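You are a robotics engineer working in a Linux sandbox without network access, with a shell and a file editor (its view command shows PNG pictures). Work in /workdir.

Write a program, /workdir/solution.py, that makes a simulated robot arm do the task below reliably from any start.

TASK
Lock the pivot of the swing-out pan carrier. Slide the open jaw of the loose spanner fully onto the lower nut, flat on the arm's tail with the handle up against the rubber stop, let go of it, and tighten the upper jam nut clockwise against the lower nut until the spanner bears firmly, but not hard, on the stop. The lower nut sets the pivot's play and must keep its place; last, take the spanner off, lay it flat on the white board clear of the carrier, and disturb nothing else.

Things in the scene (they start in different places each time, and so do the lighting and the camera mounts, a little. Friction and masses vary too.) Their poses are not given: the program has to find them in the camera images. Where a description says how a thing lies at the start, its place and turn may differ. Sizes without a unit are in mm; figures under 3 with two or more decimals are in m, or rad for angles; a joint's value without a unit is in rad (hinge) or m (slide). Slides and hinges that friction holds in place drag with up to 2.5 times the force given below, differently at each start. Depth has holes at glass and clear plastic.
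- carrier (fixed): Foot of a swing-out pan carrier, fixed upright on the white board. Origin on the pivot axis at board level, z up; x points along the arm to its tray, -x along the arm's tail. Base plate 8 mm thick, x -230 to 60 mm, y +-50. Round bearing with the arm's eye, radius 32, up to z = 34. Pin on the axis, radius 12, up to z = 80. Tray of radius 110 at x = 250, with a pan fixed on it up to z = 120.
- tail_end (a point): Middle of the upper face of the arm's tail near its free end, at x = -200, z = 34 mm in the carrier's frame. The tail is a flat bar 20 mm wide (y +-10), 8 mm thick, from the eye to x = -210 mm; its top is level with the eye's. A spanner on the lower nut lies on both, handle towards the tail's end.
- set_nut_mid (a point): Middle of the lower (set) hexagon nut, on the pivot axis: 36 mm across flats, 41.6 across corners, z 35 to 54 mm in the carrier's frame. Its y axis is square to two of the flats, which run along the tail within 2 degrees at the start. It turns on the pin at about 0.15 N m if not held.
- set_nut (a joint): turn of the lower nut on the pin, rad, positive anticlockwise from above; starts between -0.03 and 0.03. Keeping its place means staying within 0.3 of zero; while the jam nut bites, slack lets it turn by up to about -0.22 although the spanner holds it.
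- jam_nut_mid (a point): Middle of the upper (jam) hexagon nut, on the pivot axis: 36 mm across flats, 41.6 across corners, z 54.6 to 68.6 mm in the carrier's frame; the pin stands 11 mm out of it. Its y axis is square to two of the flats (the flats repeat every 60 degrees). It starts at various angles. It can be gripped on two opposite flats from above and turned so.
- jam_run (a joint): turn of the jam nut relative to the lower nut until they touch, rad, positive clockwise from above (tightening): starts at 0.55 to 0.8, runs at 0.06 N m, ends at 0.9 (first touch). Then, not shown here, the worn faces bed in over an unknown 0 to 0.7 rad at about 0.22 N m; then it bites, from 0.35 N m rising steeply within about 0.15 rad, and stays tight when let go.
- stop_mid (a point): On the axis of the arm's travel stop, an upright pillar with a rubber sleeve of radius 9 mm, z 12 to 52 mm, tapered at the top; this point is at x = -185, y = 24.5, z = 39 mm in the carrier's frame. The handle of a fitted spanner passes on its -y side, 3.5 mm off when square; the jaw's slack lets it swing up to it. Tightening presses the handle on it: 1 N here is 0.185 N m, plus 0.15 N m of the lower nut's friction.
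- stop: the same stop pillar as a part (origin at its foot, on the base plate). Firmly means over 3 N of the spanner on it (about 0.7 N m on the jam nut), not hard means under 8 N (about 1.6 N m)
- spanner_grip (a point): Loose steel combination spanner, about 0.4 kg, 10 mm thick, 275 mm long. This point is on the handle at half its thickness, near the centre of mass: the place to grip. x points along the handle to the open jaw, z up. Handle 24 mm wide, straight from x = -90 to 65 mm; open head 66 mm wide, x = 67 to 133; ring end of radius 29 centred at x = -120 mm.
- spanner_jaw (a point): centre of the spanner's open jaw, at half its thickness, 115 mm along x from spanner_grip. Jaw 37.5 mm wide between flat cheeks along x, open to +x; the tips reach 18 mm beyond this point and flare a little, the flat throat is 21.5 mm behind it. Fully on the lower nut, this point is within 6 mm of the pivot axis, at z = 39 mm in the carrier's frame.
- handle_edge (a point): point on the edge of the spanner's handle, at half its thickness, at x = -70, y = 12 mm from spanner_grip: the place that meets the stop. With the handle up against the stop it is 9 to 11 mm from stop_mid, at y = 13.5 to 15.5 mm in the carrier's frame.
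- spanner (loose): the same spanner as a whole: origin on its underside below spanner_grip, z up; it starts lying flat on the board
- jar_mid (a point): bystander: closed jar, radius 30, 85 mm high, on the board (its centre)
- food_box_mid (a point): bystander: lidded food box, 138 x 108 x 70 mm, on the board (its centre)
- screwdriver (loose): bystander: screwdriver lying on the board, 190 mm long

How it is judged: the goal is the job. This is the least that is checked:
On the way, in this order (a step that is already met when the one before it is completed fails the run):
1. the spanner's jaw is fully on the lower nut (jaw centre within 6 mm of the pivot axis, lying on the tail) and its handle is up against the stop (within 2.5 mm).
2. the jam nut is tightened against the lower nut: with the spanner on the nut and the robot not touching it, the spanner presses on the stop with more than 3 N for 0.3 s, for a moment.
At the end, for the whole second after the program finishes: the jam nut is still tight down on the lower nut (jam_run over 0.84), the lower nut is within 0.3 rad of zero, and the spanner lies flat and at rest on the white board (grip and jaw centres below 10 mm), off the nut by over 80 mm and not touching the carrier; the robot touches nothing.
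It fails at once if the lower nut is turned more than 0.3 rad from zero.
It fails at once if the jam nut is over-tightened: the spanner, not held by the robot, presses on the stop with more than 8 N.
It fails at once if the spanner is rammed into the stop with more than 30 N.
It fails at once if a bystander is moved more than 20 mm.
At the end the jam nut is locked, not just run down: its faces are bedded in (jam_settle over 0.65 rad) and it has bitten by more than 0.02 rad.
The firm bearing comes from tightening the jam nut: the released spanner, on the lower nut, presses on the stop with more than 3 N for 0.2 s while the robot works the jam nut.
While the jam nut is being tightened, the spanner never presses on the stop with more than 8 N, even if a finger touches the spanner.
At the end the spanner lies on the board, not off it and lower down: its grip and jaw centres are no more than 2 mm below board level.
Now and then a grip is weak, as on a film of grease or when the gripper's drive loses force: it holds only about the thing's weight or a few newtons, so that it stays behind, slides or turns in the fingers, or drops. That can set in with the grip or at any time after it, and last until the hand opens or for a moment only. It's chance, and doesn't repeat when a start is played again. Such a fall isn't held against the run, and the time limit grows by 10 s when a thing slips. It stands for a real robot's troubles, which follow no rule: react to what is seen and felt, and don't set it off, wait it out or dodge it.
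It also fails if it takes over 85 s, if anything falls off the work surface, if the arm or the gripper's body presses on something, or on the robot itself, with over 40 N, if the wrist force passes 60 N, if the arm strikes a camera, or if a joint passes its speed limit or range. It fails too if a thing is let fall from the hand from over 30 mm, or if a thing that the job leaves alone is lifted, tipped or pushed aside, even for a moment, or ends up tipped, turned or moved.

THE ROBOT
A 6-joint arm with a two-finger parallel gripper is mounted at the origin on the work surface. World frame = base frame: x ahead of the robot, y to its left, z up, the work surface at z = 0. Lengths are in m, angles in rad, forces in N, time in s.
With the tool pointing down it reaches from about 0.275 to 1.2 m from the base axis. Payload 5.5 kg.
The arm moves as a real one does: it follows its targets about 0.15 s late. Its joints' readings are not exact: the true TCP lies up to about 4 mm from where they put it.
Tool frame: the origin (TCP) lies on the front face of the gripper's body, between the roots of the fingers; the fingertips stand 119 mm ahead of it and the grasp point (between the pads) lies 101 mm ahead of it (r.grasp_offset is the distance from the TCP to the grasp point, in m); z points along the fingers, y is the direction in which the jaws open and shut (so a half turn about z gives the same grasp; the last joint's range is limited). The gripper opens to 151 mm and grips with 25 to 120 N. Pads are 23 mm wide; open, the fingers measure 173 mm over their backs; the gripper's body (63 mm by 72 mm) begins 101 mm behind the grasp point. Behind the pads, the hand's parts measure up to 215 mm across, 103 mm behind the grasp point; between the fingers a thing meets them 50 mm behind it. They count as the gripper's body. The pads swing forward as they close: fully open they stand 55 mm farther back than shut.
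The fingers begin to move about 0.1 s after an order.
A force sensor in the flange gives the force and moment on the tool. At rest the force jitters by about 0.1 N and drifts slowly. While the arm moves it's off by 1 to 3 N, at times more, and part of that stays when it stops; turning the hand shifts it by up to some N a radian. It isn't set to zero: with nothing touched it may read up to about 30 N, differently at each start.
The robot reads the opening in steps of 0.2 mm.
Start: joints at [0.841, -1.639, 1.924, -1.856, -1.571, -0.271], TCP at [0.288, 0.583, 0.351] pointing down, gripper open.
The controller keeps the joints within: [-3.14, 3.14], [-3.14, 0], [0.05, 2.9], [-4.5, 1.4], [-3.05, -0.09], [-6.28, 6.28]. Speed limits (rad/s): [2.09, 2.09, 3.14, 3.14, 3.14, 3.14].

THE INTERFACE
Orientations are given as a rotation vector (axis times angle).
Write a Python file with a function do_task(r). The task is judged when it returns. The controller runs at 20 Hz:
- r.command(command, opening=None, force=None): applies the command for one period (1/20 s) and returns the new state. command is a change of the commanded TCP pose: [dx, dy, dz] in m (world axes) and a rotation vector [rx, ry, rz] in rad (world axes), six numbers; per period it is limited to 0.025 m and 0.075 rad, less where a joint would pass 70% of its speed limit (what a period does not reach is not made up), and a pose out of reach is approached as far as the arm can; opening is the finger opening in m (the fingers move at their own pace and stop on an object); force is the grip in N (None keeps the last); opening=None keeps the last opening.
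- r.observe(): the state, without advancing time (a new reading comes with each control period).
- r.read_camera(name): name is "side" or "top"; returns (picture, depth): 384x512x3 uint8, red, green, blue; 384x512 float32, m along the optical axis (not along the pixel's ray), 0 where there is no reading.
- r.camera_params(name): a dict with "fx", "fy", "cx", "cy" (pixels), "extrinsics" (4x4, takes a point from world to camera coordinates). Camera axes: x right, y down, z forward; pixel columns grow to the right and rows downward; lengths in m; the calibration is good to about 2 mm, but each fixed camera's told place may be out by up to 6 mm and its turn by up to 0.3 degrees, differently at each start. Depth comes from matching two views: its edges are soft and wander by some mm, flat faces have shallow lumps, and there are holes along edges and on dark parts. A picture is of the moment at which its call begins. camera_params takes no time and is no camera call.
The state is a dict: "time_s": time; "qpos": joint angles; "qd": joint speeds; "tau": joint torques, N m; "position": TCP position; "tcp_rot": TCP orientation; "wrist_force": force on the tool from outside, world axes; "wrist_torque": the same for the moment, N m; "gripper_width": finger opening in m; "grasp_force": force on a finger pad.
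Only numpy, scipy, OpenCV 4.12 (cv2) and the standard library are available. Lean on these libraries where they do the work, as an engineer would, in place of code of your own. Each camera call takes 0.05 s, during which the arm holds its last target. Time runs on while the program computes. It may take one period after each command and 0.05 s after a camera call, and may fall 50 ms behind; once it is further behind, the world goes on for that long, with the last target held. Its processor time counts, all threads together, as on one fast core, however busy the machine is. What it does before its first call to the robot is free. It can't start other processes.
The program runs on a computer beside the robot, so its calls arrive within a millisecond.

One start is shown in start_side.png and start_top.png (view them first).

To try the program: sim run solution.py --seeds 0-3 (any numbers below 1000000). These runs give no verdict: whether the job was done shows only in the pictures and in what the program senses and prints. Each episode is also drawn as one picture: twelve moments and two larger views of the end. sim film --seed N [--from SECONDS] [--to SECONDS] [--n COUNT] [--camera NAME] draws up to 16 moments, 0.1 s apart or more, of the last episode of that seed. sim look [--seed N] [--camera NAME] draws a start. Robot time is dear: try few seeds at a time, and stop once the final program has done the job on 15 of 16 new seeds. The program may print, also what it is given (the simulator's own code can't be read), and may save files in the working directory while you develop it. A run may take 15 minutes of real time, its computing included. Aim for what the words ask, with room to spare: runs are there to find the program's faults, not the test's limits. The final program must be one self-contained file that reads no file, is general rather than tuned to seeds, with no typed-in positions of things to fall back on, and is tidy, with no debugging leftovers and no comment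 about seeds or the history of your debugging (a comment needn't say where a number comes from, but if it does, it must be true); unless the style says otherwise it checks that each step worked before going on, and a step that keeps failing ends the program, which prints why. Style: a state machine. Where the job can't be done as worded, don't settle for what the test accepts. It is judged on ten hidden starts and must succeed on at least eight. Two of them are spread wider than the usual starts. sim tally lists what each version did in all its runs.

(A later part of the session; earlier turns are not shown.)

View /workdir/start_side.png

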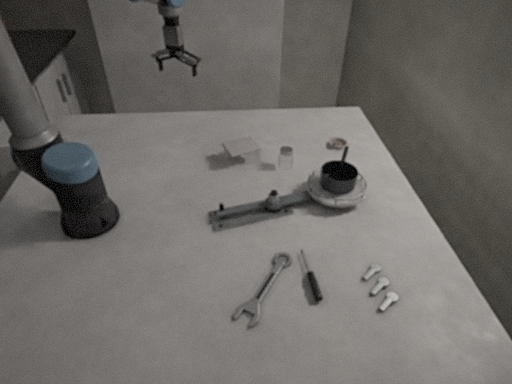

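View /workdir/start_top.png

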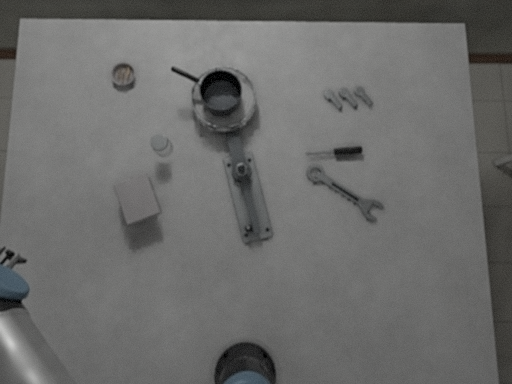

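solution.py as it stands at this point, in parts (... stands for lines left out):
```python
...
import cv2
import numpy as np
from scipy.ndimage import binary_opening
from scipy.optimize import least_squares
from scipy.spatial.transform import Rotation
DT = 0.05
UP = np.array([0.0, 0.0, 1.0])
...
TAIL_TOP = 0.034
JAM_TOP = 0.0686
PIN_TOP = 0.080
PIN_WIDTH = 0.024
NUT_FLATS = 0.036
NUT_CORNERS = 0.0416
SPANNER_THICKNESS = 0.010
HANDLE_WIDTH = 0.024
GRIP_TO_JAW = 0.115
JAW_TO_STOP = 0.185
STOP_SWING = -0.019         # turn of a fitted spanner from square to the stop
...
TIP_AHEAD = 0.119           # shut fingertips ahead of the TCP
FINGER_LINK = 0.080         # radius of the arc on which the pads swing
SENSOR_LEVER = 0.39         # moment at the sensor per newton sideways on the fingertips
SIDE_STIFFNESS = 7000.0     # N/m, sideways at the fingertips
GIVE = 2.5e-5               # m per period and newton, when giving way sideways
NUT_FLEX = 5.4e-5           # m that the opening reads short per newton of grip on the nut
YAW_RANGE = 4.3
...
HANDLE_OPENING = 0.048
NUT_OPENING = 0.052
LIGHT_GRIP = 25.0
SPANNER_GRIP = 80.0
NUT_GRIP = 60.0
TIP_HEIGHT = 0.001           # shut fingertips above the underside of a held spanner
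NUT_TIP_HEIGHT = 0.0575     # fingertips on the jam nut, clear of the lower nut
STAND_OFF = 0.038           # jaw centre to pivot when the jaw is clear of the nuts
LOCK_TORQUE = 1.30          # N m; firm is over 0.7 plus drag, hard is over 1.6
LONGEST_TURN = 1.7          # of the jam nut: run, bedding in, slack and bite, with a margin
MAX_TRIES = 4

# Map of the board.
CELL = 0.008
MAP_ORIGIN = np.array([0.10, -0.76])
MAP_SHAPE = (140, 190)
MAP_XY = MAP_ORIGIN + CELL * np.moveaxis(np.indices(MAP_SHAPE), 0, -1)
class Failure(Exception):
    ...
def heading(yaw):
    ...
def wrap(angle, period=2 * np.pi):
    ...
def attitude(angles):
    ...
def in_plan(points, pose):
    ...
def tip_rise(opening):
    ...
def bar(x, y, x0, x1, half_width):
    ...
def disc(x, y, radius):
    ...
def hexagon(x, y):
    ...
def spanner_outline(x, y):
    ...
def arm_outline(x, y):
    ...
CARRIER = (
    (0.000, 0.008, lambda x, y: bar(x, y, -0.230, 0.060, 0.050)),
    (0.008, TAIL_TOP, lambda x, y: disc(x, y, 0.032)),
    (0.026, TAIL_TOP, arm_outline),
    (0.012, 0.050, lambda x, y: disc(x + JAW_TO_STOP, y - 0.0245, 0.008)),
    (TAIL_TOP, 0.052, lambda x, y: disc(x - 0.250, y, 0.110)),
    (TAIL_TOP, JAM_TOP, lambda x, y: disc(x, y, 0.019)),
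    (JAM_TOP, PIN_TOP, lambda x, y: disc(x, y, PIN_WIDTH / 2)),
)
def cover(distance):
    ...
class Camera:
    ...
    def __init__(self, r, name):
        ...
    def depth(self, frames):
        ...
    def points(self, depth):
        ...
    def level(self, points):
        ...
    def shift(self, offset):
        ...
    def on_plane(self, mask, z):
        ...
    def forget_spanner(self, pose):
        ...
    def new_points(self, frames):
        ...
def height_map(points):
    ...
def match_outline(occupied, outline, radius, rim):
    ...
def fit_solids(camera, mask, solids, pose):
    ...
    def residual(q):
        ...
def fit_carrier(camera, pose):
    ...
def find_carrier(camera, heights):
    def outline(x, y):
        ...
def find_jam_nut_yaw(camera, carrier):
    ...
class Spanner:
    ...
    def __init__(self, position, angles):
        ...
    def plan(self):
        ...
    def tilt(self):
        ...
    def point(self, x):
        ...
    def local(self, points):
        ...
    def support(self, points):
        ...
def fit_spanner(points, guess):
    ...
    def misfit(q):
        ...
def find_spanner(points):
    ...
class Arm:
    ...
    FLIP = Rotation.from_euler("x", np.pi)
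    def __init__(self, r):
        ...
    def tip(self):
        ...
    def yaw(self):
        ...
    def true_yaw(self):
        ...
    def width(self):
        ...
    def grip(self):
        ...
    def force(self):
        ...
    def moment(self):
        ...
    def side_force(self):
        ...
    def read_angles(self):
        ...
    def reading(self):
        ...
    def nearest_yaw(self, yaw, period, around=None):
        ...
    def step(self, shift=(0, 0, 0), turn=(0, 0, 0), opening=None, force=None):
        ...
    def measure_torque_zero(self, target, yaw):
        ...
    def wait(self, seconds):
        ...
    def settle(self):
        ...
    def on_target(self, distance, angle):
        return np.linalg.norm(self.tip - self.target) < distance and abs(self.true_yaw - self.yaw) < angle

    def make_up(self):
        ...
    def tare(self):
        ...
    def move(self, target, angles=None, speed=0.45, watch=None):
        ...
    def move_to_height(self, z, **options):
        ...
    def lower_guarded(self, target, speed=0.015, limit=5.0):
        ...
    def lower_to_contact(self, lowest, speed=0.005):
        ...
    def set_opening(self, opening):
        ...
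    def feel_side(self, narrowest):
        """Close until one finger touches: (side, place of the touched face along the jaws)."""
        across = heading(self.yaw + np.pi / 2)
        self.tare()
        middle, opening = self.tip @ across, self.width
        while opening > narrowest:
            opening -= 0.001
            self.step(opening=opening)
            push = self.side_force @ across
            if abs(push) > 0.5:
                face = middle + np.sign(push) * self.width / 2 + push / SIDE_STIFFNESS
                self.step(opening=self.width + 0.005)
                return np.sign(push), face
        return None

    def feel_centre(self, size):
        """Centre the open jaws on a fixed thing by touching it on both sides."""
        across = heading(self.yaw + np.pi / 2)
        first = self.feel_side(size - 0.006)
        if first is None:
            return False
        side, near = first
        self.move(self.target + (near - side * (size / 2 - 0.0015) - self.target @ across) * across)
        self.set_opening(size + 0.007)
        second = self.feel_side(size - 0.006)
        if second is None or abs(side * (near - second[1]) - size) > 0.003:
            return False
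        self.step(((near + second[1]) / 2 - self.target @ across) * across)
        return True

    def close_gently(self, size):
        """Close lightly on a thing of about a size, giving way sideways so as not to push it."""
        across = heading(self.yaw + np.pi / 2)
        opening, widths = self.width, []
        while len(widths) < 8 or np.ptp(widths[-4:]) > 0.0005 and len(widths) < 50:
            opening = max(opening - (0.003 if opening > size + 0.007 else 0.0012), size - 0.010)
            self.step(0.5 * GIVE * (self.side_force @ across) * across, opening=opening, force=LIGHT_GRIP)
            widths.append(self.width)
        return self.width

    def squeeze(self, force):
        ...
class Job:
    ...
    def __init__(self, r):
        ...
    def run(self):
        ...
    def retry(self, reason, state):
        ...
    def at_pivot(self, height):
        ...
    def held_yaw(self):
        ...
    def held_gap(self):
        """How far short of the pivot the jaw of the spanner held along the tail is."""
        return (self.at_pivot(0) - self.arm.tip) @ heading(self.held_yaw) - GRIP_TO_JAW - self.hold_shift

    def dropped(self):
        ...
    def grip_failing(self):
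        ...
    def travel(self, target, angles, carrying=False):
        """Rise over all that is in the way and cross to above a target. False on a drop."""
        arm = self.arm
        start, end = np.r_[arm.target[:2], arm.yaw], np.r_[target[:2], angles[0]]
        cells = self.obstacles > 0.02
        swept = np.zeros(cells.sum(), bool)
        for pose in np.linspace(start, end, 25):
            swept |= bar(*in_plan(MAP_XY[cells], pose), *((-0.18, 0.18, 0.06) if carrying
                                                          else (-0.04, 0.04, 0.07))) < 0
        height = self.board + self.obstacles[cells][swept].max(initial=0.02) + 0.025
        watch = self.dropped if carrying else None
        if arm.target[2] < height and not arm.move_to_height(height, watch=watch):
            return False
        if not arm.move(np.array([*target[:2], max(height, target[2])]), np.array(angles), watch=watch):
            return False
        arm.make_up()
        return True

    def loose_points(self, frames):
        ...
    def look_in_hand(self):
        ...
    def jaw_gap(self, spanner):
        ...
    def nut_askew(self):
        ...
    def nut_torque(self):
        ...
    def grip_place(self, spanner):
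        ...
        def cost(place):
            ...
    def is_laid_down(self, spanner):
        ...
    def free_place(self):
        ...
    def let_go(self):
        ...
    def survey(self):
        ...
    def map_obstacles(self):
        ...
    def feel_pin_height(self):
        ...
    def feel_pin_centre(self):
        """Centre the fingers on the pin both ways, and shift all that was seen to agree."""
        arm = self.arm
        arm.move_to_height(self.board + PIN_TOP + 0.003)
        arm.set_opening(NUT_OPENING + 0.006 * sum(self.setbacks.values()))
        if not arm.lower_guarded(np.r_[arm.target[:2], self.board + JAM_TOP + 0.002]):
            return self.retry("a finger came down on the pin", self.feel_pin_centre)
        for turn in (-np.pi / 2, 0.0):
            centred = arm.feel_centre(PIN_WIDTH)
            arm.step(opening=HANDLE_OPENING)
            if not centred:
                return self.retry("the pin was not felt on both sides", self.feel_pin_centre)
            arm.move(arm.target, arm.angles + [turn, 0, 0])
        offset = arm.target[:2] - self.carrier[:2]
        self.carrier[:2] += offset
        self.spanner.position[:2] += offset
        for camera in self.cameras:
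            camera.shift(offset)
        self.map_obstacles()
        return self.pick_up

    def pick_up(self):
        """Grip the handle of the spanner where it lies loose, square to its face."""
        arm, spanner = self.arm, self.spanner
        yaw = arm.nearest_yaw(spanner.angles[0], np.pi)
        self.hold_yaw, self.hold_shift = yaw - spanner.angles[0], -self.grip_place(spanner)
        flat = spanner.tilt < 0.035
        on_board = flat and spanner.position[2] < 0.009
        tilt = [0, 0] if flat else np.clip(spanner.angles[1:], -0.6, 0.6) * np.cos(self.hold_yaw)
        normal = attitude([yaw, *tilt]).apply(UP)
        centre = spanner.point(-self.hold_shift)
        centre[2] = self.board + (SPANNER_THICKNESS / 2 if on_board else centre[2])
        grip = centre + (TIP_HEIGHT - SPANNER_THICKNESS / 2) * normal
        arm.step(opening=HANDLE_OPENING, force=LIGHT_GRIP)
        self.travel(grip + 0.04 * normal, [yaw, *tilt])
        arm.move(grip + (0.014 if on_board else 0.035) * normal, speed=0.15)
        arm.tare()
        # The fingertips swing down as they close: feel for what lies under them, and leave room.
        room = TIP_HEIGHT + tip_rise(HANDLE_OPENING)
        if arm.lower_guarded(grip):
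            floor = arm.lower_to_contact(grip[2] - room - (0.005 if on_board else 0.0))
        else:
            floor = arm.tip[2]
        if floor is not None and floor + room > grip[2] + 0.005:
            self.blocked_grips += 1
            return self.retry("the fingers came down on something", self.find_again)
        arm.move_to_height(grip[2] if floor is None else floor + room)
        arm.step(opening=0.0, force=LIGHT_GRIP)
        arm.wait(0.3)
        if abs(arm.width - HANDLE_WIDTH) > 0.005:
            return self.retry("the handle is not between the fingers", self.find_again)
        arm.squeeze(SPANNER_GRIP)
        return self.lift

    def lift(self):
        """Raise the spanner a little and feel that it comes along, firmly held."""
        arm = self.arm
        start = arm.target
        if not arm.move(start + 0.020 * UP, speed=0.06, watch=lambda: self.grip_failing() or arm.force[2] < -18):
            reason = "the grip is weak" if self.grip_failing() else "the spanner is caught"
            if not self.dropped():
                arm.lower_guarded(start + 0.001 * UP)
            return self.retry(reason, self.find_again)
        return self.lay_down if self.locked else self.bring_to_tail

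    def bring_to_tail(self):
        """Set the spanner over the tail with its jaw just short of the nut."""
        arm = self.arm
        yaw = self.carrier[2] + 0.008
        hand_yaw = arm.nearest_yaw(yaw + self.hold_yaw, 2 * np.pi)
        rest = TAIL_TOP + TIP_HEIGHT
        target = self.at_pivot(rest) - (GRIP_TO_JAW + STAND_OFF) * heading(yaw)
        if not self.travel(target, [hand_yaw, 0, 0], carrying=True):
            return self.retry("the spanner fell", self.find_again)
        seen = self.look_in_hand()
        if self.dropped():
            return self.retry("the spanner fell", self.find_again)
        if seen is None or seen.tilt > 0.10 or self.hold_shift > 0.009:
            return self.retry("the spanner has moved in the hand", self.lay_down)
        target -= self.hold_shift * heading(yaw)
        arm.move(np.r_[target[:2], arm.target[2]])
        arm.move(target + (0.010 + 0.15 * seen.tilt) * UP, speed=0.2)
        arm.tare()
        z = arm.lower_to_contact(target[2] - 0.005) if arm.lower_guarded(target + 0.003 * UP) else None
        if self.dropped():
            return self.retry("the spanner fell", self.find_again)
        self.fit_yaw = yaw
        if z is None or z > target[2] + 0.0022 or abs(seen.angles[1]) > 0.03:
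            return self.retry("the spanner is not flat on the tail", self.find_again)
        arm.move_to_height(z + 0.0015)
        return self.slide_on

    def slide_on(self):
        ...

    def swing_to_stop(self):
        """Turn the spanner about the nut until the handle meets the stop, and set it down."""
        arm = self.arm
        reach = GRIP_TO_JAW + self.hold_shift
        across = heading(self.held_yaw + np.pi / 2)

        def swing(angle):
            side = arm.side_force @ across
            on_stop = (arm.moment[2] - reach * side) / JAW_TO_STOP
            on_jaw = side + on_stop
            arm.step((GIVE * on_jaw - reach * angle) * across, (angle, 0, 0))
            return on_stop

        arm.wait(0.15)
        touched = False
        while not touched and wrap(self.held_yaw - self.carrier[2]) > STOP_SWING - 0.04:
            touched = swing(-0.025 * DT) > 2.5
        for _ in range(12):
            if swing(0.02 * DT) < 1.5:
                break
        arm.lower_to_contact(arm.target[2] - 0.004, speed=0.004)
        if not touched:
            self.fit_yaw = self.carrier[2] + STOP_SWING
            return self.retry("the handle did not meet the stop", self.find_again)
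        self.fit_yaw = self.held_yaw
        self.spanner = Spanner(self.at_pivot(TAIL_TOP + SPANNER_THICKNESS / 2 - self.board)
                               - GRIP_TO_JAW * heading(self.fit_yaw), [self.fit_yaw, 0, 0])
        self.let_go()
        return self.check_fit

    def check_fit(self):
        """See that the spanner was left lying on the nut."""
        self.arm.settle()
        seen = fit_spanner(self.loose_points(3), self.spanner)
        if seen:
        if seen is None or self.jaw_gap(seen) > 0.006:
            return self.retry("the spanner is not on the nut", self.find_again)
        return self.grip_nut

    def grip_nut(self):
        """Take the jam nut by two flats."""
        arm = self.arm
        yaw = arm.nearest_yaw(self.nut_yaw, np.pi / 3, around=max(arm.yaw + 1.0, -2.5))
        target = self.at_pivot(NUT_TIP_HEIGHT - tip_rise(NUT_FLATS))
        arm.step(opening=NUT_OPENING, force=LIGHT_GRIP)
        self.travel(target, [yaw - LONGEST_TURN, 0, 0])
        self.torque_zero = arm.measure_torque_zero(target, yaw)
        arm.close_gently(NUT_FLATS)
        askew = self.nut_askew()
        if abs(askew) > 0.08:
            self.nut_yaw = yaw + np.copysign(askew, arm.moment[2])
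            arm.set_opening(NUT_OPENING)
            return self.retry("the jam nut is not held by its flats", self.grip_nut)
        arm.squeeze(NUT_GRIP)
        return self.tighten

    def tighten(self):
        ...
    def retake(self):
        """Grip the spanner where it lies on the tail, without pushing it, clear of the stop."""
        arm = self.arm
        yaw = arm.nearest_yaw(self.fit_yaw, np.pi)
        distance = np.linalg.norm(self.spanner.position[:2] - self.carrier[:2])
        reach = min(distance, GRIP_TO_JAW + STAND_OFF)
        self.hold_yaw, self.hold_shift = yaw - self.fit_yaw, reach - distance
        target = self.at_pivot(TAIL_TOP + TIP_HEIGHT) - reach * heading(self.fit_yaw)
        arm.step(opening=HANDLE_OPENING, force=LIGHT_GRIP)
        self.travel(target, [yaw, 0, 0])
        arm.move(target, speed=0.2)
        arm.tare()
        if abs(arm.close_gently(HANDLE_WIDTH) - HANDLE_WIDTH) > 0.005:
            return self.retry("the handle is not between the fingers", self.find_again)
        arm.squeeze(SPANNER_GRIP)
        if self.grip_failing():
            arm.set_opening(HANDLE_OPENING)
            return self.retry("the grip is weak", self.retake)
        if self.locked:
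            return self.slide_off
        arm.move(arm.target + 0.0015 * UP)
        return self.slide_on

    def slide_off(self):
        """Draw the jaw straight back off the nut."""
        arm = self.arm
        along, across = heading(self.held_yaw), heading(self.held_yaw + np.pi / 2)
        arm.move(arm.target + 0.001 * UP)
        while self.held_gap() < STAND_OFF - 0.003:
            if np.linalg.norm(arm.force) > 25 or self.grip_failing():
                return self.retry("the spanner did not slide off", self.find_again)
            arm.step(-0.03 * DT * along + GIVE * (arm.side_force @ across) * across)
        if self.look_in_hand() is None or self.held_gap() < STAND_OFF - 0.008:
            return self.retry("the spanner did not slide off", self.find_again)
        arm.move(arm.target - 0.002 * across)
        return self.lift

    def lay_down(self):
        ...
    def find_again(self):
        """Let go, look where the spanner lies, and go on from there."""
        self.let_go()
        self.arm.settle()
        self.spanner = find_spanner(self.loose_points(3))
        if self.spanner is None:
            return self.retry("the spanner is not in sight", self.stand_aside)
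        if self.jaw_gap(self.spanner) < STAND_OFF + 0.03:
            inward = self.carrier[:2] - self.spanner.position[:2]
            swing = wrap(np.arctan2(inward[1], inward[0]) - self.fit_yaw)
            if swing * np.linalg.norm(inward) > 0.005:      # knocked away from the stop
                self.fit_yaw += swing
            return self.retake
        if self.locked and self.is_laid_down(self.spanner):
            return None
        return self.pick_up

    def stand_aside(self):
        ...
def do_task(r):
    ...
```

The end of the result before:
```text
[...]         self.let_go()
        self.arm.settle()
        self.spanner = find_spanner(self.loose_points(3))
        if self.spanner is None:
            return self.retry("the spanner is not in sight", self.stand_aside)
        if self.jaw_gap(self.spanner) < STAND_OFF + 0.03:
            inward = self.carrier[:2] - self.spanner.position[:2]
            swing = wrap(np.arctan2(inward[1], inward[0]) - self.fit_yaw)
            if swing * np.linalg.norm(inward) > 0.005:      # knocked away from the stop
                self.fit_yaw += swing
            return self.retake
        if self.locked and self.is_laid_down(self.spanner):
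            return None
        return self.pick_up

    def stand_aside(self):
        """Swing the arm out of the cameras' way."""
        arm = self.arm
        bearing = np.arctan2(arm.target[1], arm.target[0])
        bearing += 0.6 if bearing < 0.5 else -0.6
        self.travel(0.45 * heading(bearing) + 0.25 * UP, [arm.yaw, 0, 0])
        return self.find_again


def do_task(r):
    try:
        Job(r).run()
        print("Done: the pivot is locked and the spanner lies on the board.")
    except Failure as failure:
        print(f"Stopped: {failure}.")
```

```bash
cd /workdir; python3 - <<'E'
s=open('solution.py').read()
def rep(a,b):
    global s
    assert s.count(a)>=1,a
    s=s.replace(a,b)
rep("        if seen:\n        if seen is None or self.jaw","        if seen is None or self.jaw")
rep("STAND_OFF = 0.038","STAND_OFF = 0.035"); rep("self.hold_shift > 0.009","self.hold_shift > 0.012"); rep("< STAND_OFF - 0.008","< STAND_OFF - 0.006"); rep("< STAND_OFF - 0.003","< STAND_OFF - 0.002")
rep("        return np.linalg.norm(self.tip - self.target) < distance and abs(self.true_yaw - self.yaw) < angle","        return (np.linalg.norm(self.tip - self.target) < distance\n                and abs(self.true_yaw - self.yaw) < angle)")
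rep("            self.step(0.5 * GIVE * (self.side_force @ across) * across, opening=opening, force=LIGHT_GRIP)","            shift = 0.5 * GIVE * (self.side_force @ across) * across\n            self.step(shift, opening=opening, force=LIGHT_GRIP)")
rep("        return (self.at_pivot(0) - self.arm.tip) @ heading(self.held_yaw) - GRIP_TO_JAW - self.hold_shift","        reach = (self.at_pivot(0) - self.arm.tip) @ heading(self.held_yaw)\n        return reach - GRIP_TO_JAW - self.hold_shift")
rep("        if not arm.move(start + 0.020 * UP, speed=0.06, watch=lambda:","        if not arm.move(start + 0.020 * UP, speed=0.06,\n                        watch=lambda:")
rep('''        for pose in np.linspace(start, end, 25):
            swept |= bar(*in_plan(MAP_XY[cells], pose), *((-0.18, 0.18, 0.06) if carrying
                                                          else (-0.04, 0.04, 0.07))) < 0
''','''        half_length = 0.18 if carrying else 0.04
        for pose in np.linspace(start, end, 25):
            swept |= bar(*in_plan(MAP_XY[cells], pose), -half_length, half_length, 0.065) < 0
''')
rep("np.pi / 2)\n\n        arm.tare()\n        while self.held_gap","np.pi / 2)\n        arm.tare()\n        while self.held_gap")
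rep('''        rest = TAIL_TOP + TIP_HEIGHT
        target = self.at_pivot(rest) -''','''        target = self.at_pivot(TAIL_TOP + TIP_HEIGHT) -''')
rep("        yaw = self.carrier[2] + 0.008\n","        yaw = self.carrier[2] + 0.008       # a little away from the stop\n")
rep("        def swing(angle):\n",'        def swing(angle):\n            """Turn for one period, easing the force on the jaw; the force on the stop."""\n')
rep('''        self.fit_yaw = self.held_yaw
''','''        self.fit_yaw = self.held_yaw
        print(f"         the handle met the stop at {wrap(self.fit_yaw - self.carrier[2]):.3f} rad")
''')
rep('"""Take the jam nut by two flats."""','"""Take the jam nut by two flats, first zeroing the torque over the arc to be turned."""')
rep("        return self.pick_up\n\n    def pick_up","        return self.pick_up\n\n    def pick_up")
rep("        self.spanner = find_spanner(self.loose_points(3))\n","        self.spanner = find_spanner(self.loose_points(3))\n")
s=s.replace("find_again","release_and_look")
open('solution.py','w').write(s)
E
python3 -m pyflakes solution.py; grep -n "DBG\|seed" solution.py; sim run solution.py --seeds 100-103
```

```text
seed 100: ran (55.69 s, 0.34 s of it while the program computed)
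  peaks (forces smoothed over 0.04 s; joint_speed as a share of its limit): {'wrist_N': 26.89, 'joint_speed': 0.42}
  printed:
      0.0 s  survey
      1.1 s  feel_pin_height
      5.9 s  feel_pin_centre
     13.8 s  pick_up
     20.1 s  lift
     20.6 s  bring_to_tail
     25.1 s  slide_on
     28.2 s  swing_to_stop
             the handle met the stop at -0.017 rad
     31.9 s  check_fit
     32.5 s  grip_nut
     37.1 s  tighten
             the jam nut was tightened to 1.30 N m
     42.7 s  retake
     46.2 s  slide_off
     48.2 s  lift
     48.6 s  lay_down
     52.9 s  release_and_look
    Done: the pivot is locked and the spanner lies on the board.
seed 101: ran (64.97 s, 0.32 s of it while the program computed)
  peaks (forces smoothed over 0.04 s; joint_speed as a share of its limit): {'wrist_N': 26.98, 'joint_speed': 0.54}
  printed:
      0.0 s  survey
      1.1 s  feel_pin_height
      6.2 s  feel_pin_centre
     15.0 s  pick_up
     21.9 s  lift
             the grip is weak
     22.3 s  release_and_look
     23.9 s  pick_up
     28.9 s  lift
     29.3 s  bring_to_tail
     35.1 s  slide_on
     38.2 s  swing_to_stop
             the handle met the stop at -0.011 rad
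     41.7 s  check_fit
     42.3 s  grip_nut
     46.9 s  tighten
             the jam nut was tightened to 1.28 N m
     52.2 s  retake
     55.7 s  slide_off
     57.6 s  lift
     58.1 s  lay_down
     62.2 s  release_and_look
    Done: the pivot is locked and the spanner lies on the board.
seed 102: ran (63.45 s, 0.3 s of it while the program computed)
  peaks (forces smoothed over 0.04 s; joint_speed as a share of its limit): {'wrist_N': 23.02, 'joint_speed': 0.42}
  printed:
      0.0 s  survey
      1.1 s  feel_pin_height
      5.8 s  feel_pin_centre
     14.1 s  pick_up
     20.9 s  lift
             the grip is weak
     20.9 s  release_and_look
     22.4 s  pick_up
     27.4 s  lift
     27.9 s  bring_to_tail
     33.0 s  slide_on
     36.1 s  swing_to_stop
             the handle met the stop at -0.019 rad
     39.8 s  check_fit
     40.4 s  grip_nut
     45.0 s  tighten
             the jam nut was tightened to 1.29 N m
     50.5 s  retake
     54.0 s  slide_off
     56.0 s  lift
     56.5 s  lay_down
     60.6 s  release_and_look
    Done: the pivot is locked and the spanner lies on the board.
seed 103: ran (55.37 s, 0.37 s of it while the program computed)
  peaks (forces smoothed over 0.04 s; joint_speed as a share of its limit): {'wrist_N': 22.78, 'joint_speed': 0.42}
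  printed:
      0.0 s  survey
      1.2 s  feel_pin_height
      6.2 s  feel_pin_centre
     14.8 s  pick_up
     21.2 s  lift
     21.7 s  bring_to_tail
     26.3 s  slide_on
     29.5 s  swing_to_stop
             the handle met the stop at -0.011 rad
     32.9 s  check_fit
     33.5 s  grip_nut
     37.7 s  tighten
             the jam nut was tightened to 1.29 N m
     42.7 s  retake
     46.2 s  slide_off
     48.1 s  lift
     48.5 s  lay_down
     52.6 s  release_and_look
    Done: the pivot is locked and the spanner lies on the board.
seed 100 drawn, picture: /workdir/pics/film_24_100.png
seed 101 drawn, picture: /workdir/pics/film_24_101.png
seed 102 drawn, picture: /workdir/pics/film_24_102.png
seed 103 drawn, picture: /workdir/pics/film_24_103.png
4 run
```

```bash
cd /workdir; sim run solution.py --seeds 104-109 | tee r2.txt | grep -vE "^ +[0-9.]+ s  (survey|feel|lift|check|swing|slide_o|grip_nut|tighten|lay|bring)|printed"
```

View /workdir/pics/film_24_101.png

```text
seed 104: ran (59.14 s, 0.34 s of it while the program computed)
  peaks (forces smoothed over 0.04 s; joint_speed as a share of its limit): {'wrist_N': 21.56, 'joint_speed': 0.42}
     14.8 s  pick_up
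             the handle met the stop at -0.016 rad
             the jam nut was tightened to 1.31 N m
     46.3 s  retake
     56.3 s  release_and_look
    Done: the pivot is locked and the spanner lies on the board.
seed 105: ran (55.09 s, 0.34 s of it while the program computed)
  peaks (forces smoothed over 0.04 s; joint_speed as a share of its limit): {'wrist_N': 23.02, 'joint_speed': 0.42}
     14.1 s  pick_up
             the handle met the stop at -0.011 rad
             the jam nut was tightened to 1.29 N m
     42.3 s  retake
     52.3 s  release_and_look
    Done: the pivot is locked and the spanner lies on the board.
seed 106: ran (62.21 s, 0.31 s of it while the program computed)
  peaks (forces smoothed over 0.04 s; joint_speed as a share of its limit): {'wrist_N': 29.47, 'joint_speed': 0.42}
     14.2 s  pick_up
             the handle met the stop at -0.013 rad
             the jam nut was tightened to 1.29 N m
     45.1 s  retake
             the spanner did not slide off
     48.9 s  release_and_look
     50.3 s  retake
     59.4 s  release_and_look
    Done: the pivot is locked and the spanner lies on the board.
seed 107: ran (66.22 s, 0.32 s of it while the program computed)
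  peaks (forces smoothed over 0.04 s; joint_speed as a share of its limit): {'wrist_N': 27.89, 'joint_speed': 0.46}
     14.7 s  pick_up
             the grip is weak
     22.6 s  release_and_look
     24.2 s  pick_up
             the handle met the stop at -0.010 rad
             the jam nut was tightened to 1.28 N m
     53.5 s  retake
     63.4 s  release_and_look
    Done: the pivot is locked and the spanner lies on the board.
seed 108: ran (55.2 s, 0.35 s of it while the program computed)
  peaks (forces smoothed over 0.04 s; joint_speed as a share of its limit): {'wrist_N': 26.72, 'joint_speed': 0.54}
     14.2 s  pick_up
             the handle met the stop at -0.015 rad
             the jam nut was tightened to 1.29 N m
     42.3 s  retake
     52.4 s  release_and_look
    Done: the pivot is locked and the spanner lies on the board.
seed 109: ran (61.83 s, 0.38 s of it while the program computed)
  peaks (forces smoothed over 0.04 s; joint_speed as a share of its limit): {'wrist_N': 22.25, 'joint_speed': 0.51}
     14.1 s  pick_up
             the spanner fell
     21.4 s  release_and_look
     22.8 s  pick_up
             the handle met the stop at -0.020 rad
             the jam nut was tightened to 1.29 N m
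     49.5 s  retake
     59.0 s  release_and_look
    Done: the pivot is locked and the spanner lies on the board.
seed 104 drawn, picture: /workdir/pics/film_30_104.png
seed 105 drawn, picture: /workdir/pics/film_30_105.png
seed 106 drawn, picture: /workdir/pics/film_30_106.png
seed 107 drawn, picture: /workdir/pics/film_30_107.png
seed 108 drawn, picture: /workdir/pics/film_30_108.png
seed 109 drawn, picture: /workdir/pics/film_30_109.png
6 run
```

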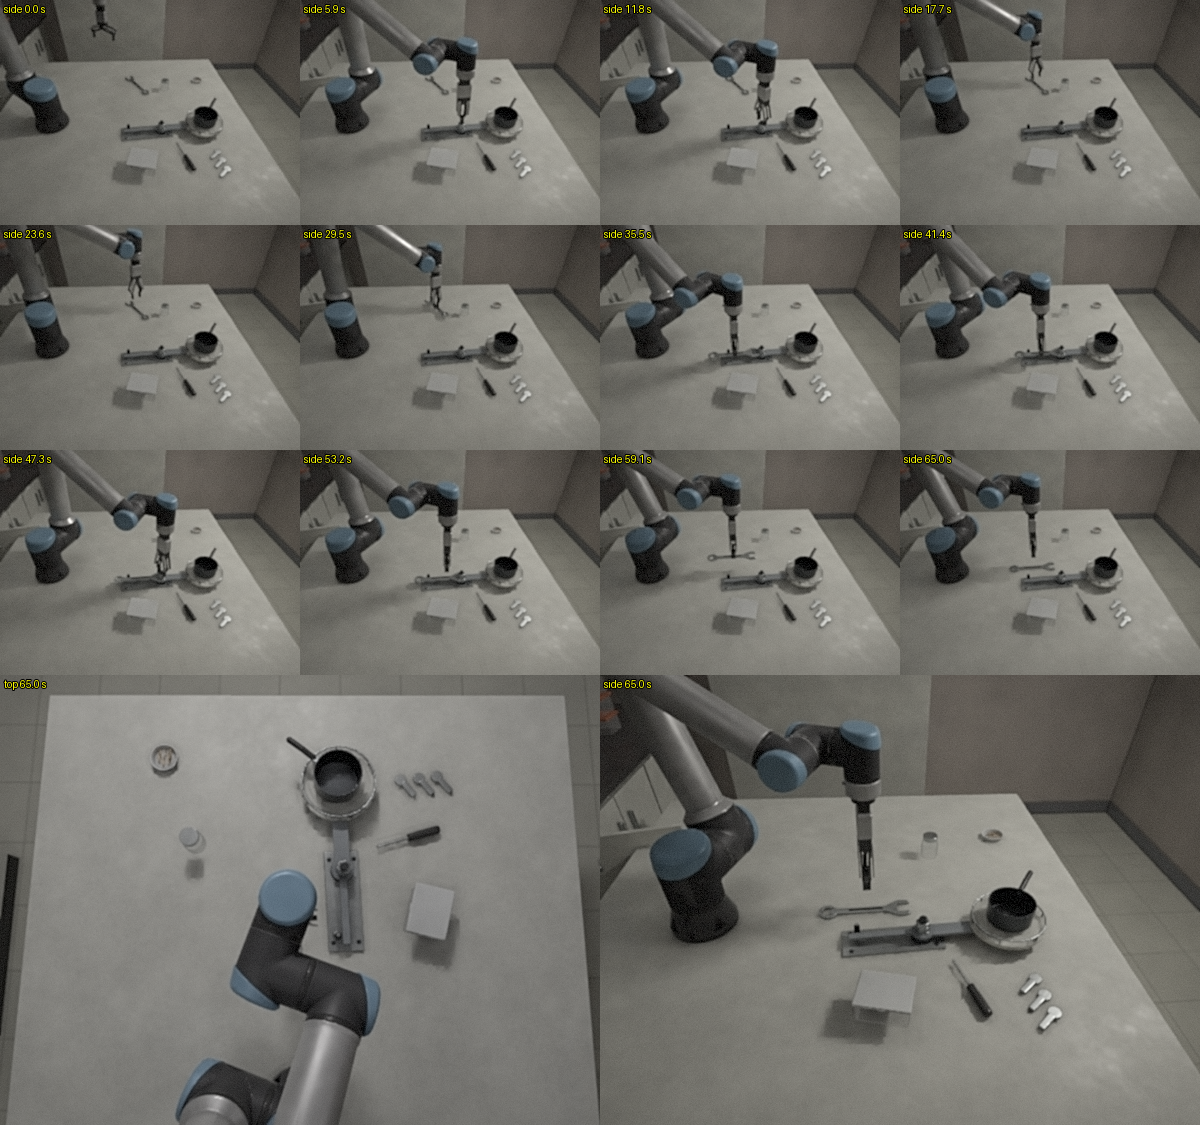

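```bash
cd /workdir; sim run solution.py --seeds 110-115 | tee r3.txt | grep -vE "^ +[0-9.]+ s  (survey|feel|lift|check|swing|slide_o|grip_nut|tighten|lay|bring)|printed"; sim tally
```

```text
seed 110: ran (55.23 s, 0.42 s of it while the program computed)
  peaks (forces smoothed over 0.04 s; joint_speed as a share of its limit): {'wrist_N': 22.37, 'joint_speed': 0.61}
     14.2 s  pick_up
             the handle met the stop at -0.015 rad
             the jam nut was tightened to 1.31 N m
     42.3 s  retake
     52.4 s  release_and_look
    Done: the pivot is locked and the spanner lies on the board.
seed 111: ran (57.97 s, 0.37 s of it while the program computed)
  peaks (forces smoothed over 0.04 s; joint_speed as a share of its limit): {'wrist_N': 24.62, 'joint_speed': 0.42}
     14.6 s  pick_up
             the handle met the stop at -0.007 rad
             the jam nut was tightened to 1.30 N m
     45.2 s  retake
     55.2 s  release_and_look
    Done: the pivot is locked and the spanner lies on the board.
seed 112: ran (55.49 s, 0.09 s of it while the program computed)
  peaks (forces smoothed over 0.04 s; joint_speed as a share of its limit): {'wrist_N': 22.95, 'joint_speed': 0.58}
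     14.3 s  pick_up
             the handle met the stop at -0.015 rad
             the jam nut was tightened to 1.29 N m
     42.7 s  retake
     52.7 s  release_and_look
    Done: the pivot is locked and the spanner lies on the board.
seed 113: ran (55.03 s, 0.33 s of it while the program computed)
  peaks (forces smoothed over 0.04 s; joint_speed as a share of its limit): {'wrist_N': 23.73, 'joint_speed': 0.54}
     14.0 s  pick_up
             the handle met the stop at -0.015 rad
             the jam nut was tightened to 1.32 N m
     42.2 s  retake
     52.2 s  release_and_look
    Done: the pivot is locked and the spanner lies on the board.
seed 114: ran (63.86 s, 0.31 s of it while the program computed)
  peaks (forces smoothed over 0.04 s; joint_speed as a share of its limit): {'wrist_N': 24.57, 'joint_speed': 0.43}
     14.2 s  pick_up
             the grip is weak
     21.3 s  release_and_look
     22.9 s  pick_up
             the handle met the stop at -0.012 rad
             the jam nut was tightened to 1.28 N m
     51.0 s  retake
     61.1 s  release_and_look
    Done: the pivot is locked and the spanner lies on the board.
seed 115: ran (56.87 s, 0.37 s of it while the program computed)
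  peaks (forces smoothed over 0.04 s; joint_speed as a share of its limit): {'wrist_N': 23.02, 'joint_speed': 0.69}
     14.8 s  pick_up
             the handle met the stop at -0.014 rad
             the jam nut was tightened to 1.31 N m
     44.2 s  retake
     54.1 s  release_and_look
    Done: the pivot is locked and the spanner lies on the board.
seed 110 drawn, picture: /workdir/pics/film_36_110.png
seed 111 drawn, picture: /workdir/pics/film_36_111.png
seed 112 drawn, picture: /workdir/pics/film_36_112.png
seed 113 drawn, picture: /workdir/pics/film_36_113.png
seed 114 drawn, picture: /workdir/pics/film_36_114.png
seed 115 drawn, picture: /workdir/pics/film_36_115.png
6 run
version 1, cap.py: 4 runs, on seeds 0-3; peak wrist force 0 N, highest fall 0 mm, largest shift of a thing to be left alone 0 mm
version 2, exp1.py: 1 runs, on seeds 1; peak wrist force 62 N, highest fall 0 mm, largest shift of a thing to be left alone 0 mm
version 3, dev_cal.py: 1 runs, on seeds 2; peak wrist force 47 N, highest fall 0 mm, largest shift of a thing to be left alone 0 mm
version 4, dev.py: 1 runs, on seeds 2; peak wrist force 20 N, highest fall 0 mm, largest shift of a thing to be left alone 0 mm
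version 5, dev.py: 4 runs, on seeds 3-6; peak wrist force 28 N, highest fall 0 mm, largest shift of a thing to be left alone 0 mm
version 6, dev.py: 4 runs, on seeds 5,7-9; peak wrist force 28 N, highest fall 0 mm, largest shift of a thing to be left alone 0 mm
version 7, dev.py: 1 runs, on seeds 10; peak wrist force 58 N, highest fall 4 mm, largest shift of a thing to be left alone 0 mm
version 8, dev.py: 1 runs, on seeds 11; peak wrist force 61 N, highest fall 0 mm, largest shift of a thing to be left alone 1 mm
version 9, dev.py: 1 runs, on seeds 11; peak wrist force 71 N, highest fall 0 mm, largest shift of a thing to be left alone 1 mm
version 10, dev.py: 1 runs, on seeds 12; peak wrist force 58 N, highest fall 0 mm, largest shift of a thing to be left alone 0 mm
version 11, dev.py: 1 runs, on seeds 11; peak wrist force 26 N, highest fall 0 mm, largest shift of a thing to be left alone 0 mm
version 12, solution.py as it stands: 16 runs, on seeds 100-115; peak wrist force 30 N, highest fall 15 mm, largest shift of a thing to be left alone 0 mm
```

```bash
cd /workdir; python3 - <<'E'
import cv2,glob,numpy as np
t=[]
for s in range(100,116):
    im=cv2.imread(glob.glob(f'pics/film_*_{s}.png')[0])[780:1080,700:1150].copy(); cv2.putText(im,str(s),(5,20),0,.7,(0,255,255),2); t.append(cv2.convertScaleAbs(im,alpha=1.3))
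cv2.imwrite('pics/ends.png',np.vstack([np.hstack(t[i:i+4]) for i in range(0,16,4)]))
E
grep -A12 "seed 109: ran" r2.txt
```

View /workdir/pics/ends.png

```text
seed 109: ran (61.83 s, 0.38 s of it while the program computed)
  peaks (forces smoothed over 0.04 s; joint_speed as a share of its limit): {'wrist_N': 22.25, 'joint_speed': 0.51}
  printed:
      0.0 s  survey
      1.2 s  feel_pin_height
      5.9 s  feel_pin_centre
     14.1 s  pick_up
     20.7 s  lift
     21.1 s  bring_to_tail
             the spanner fell
     21.4 s  release_and_look
     22.8 s  pick_up
     27.8 s  lift
```

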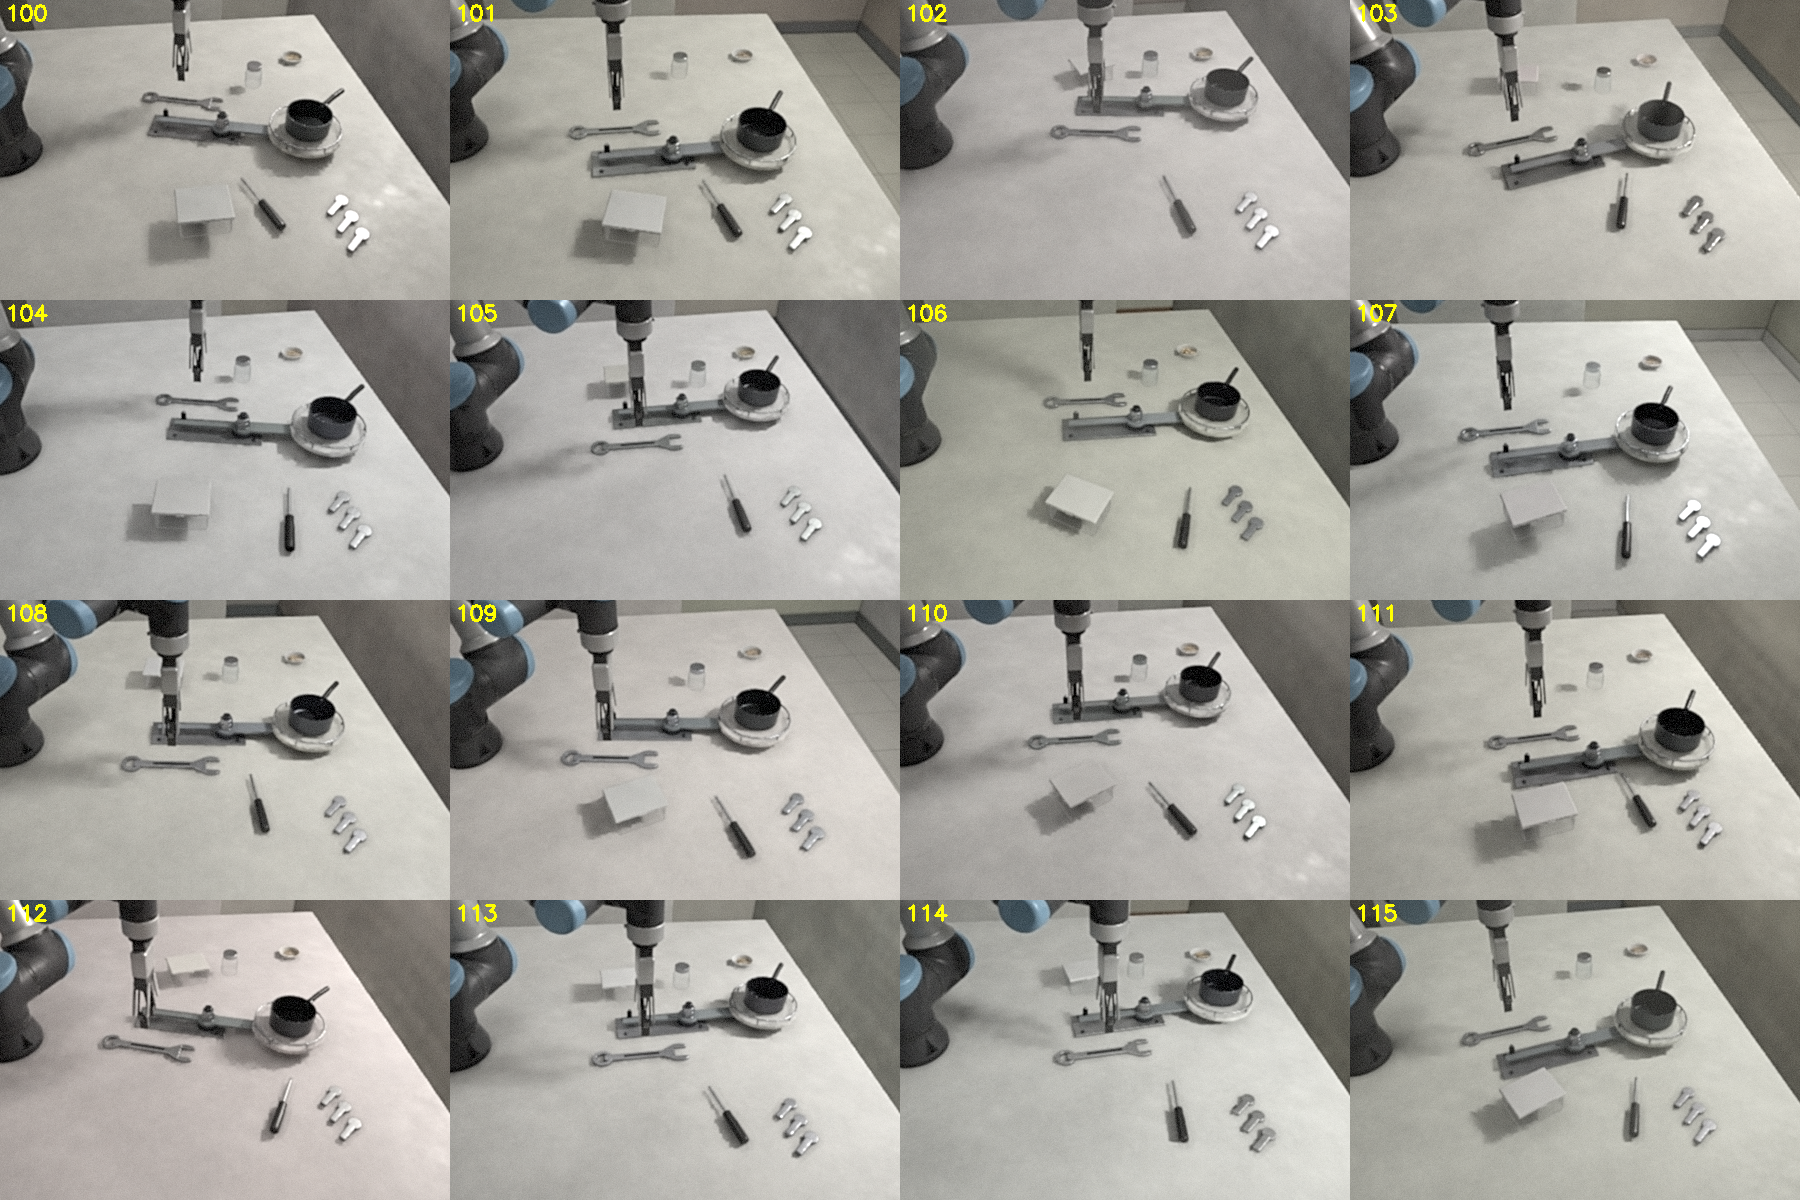

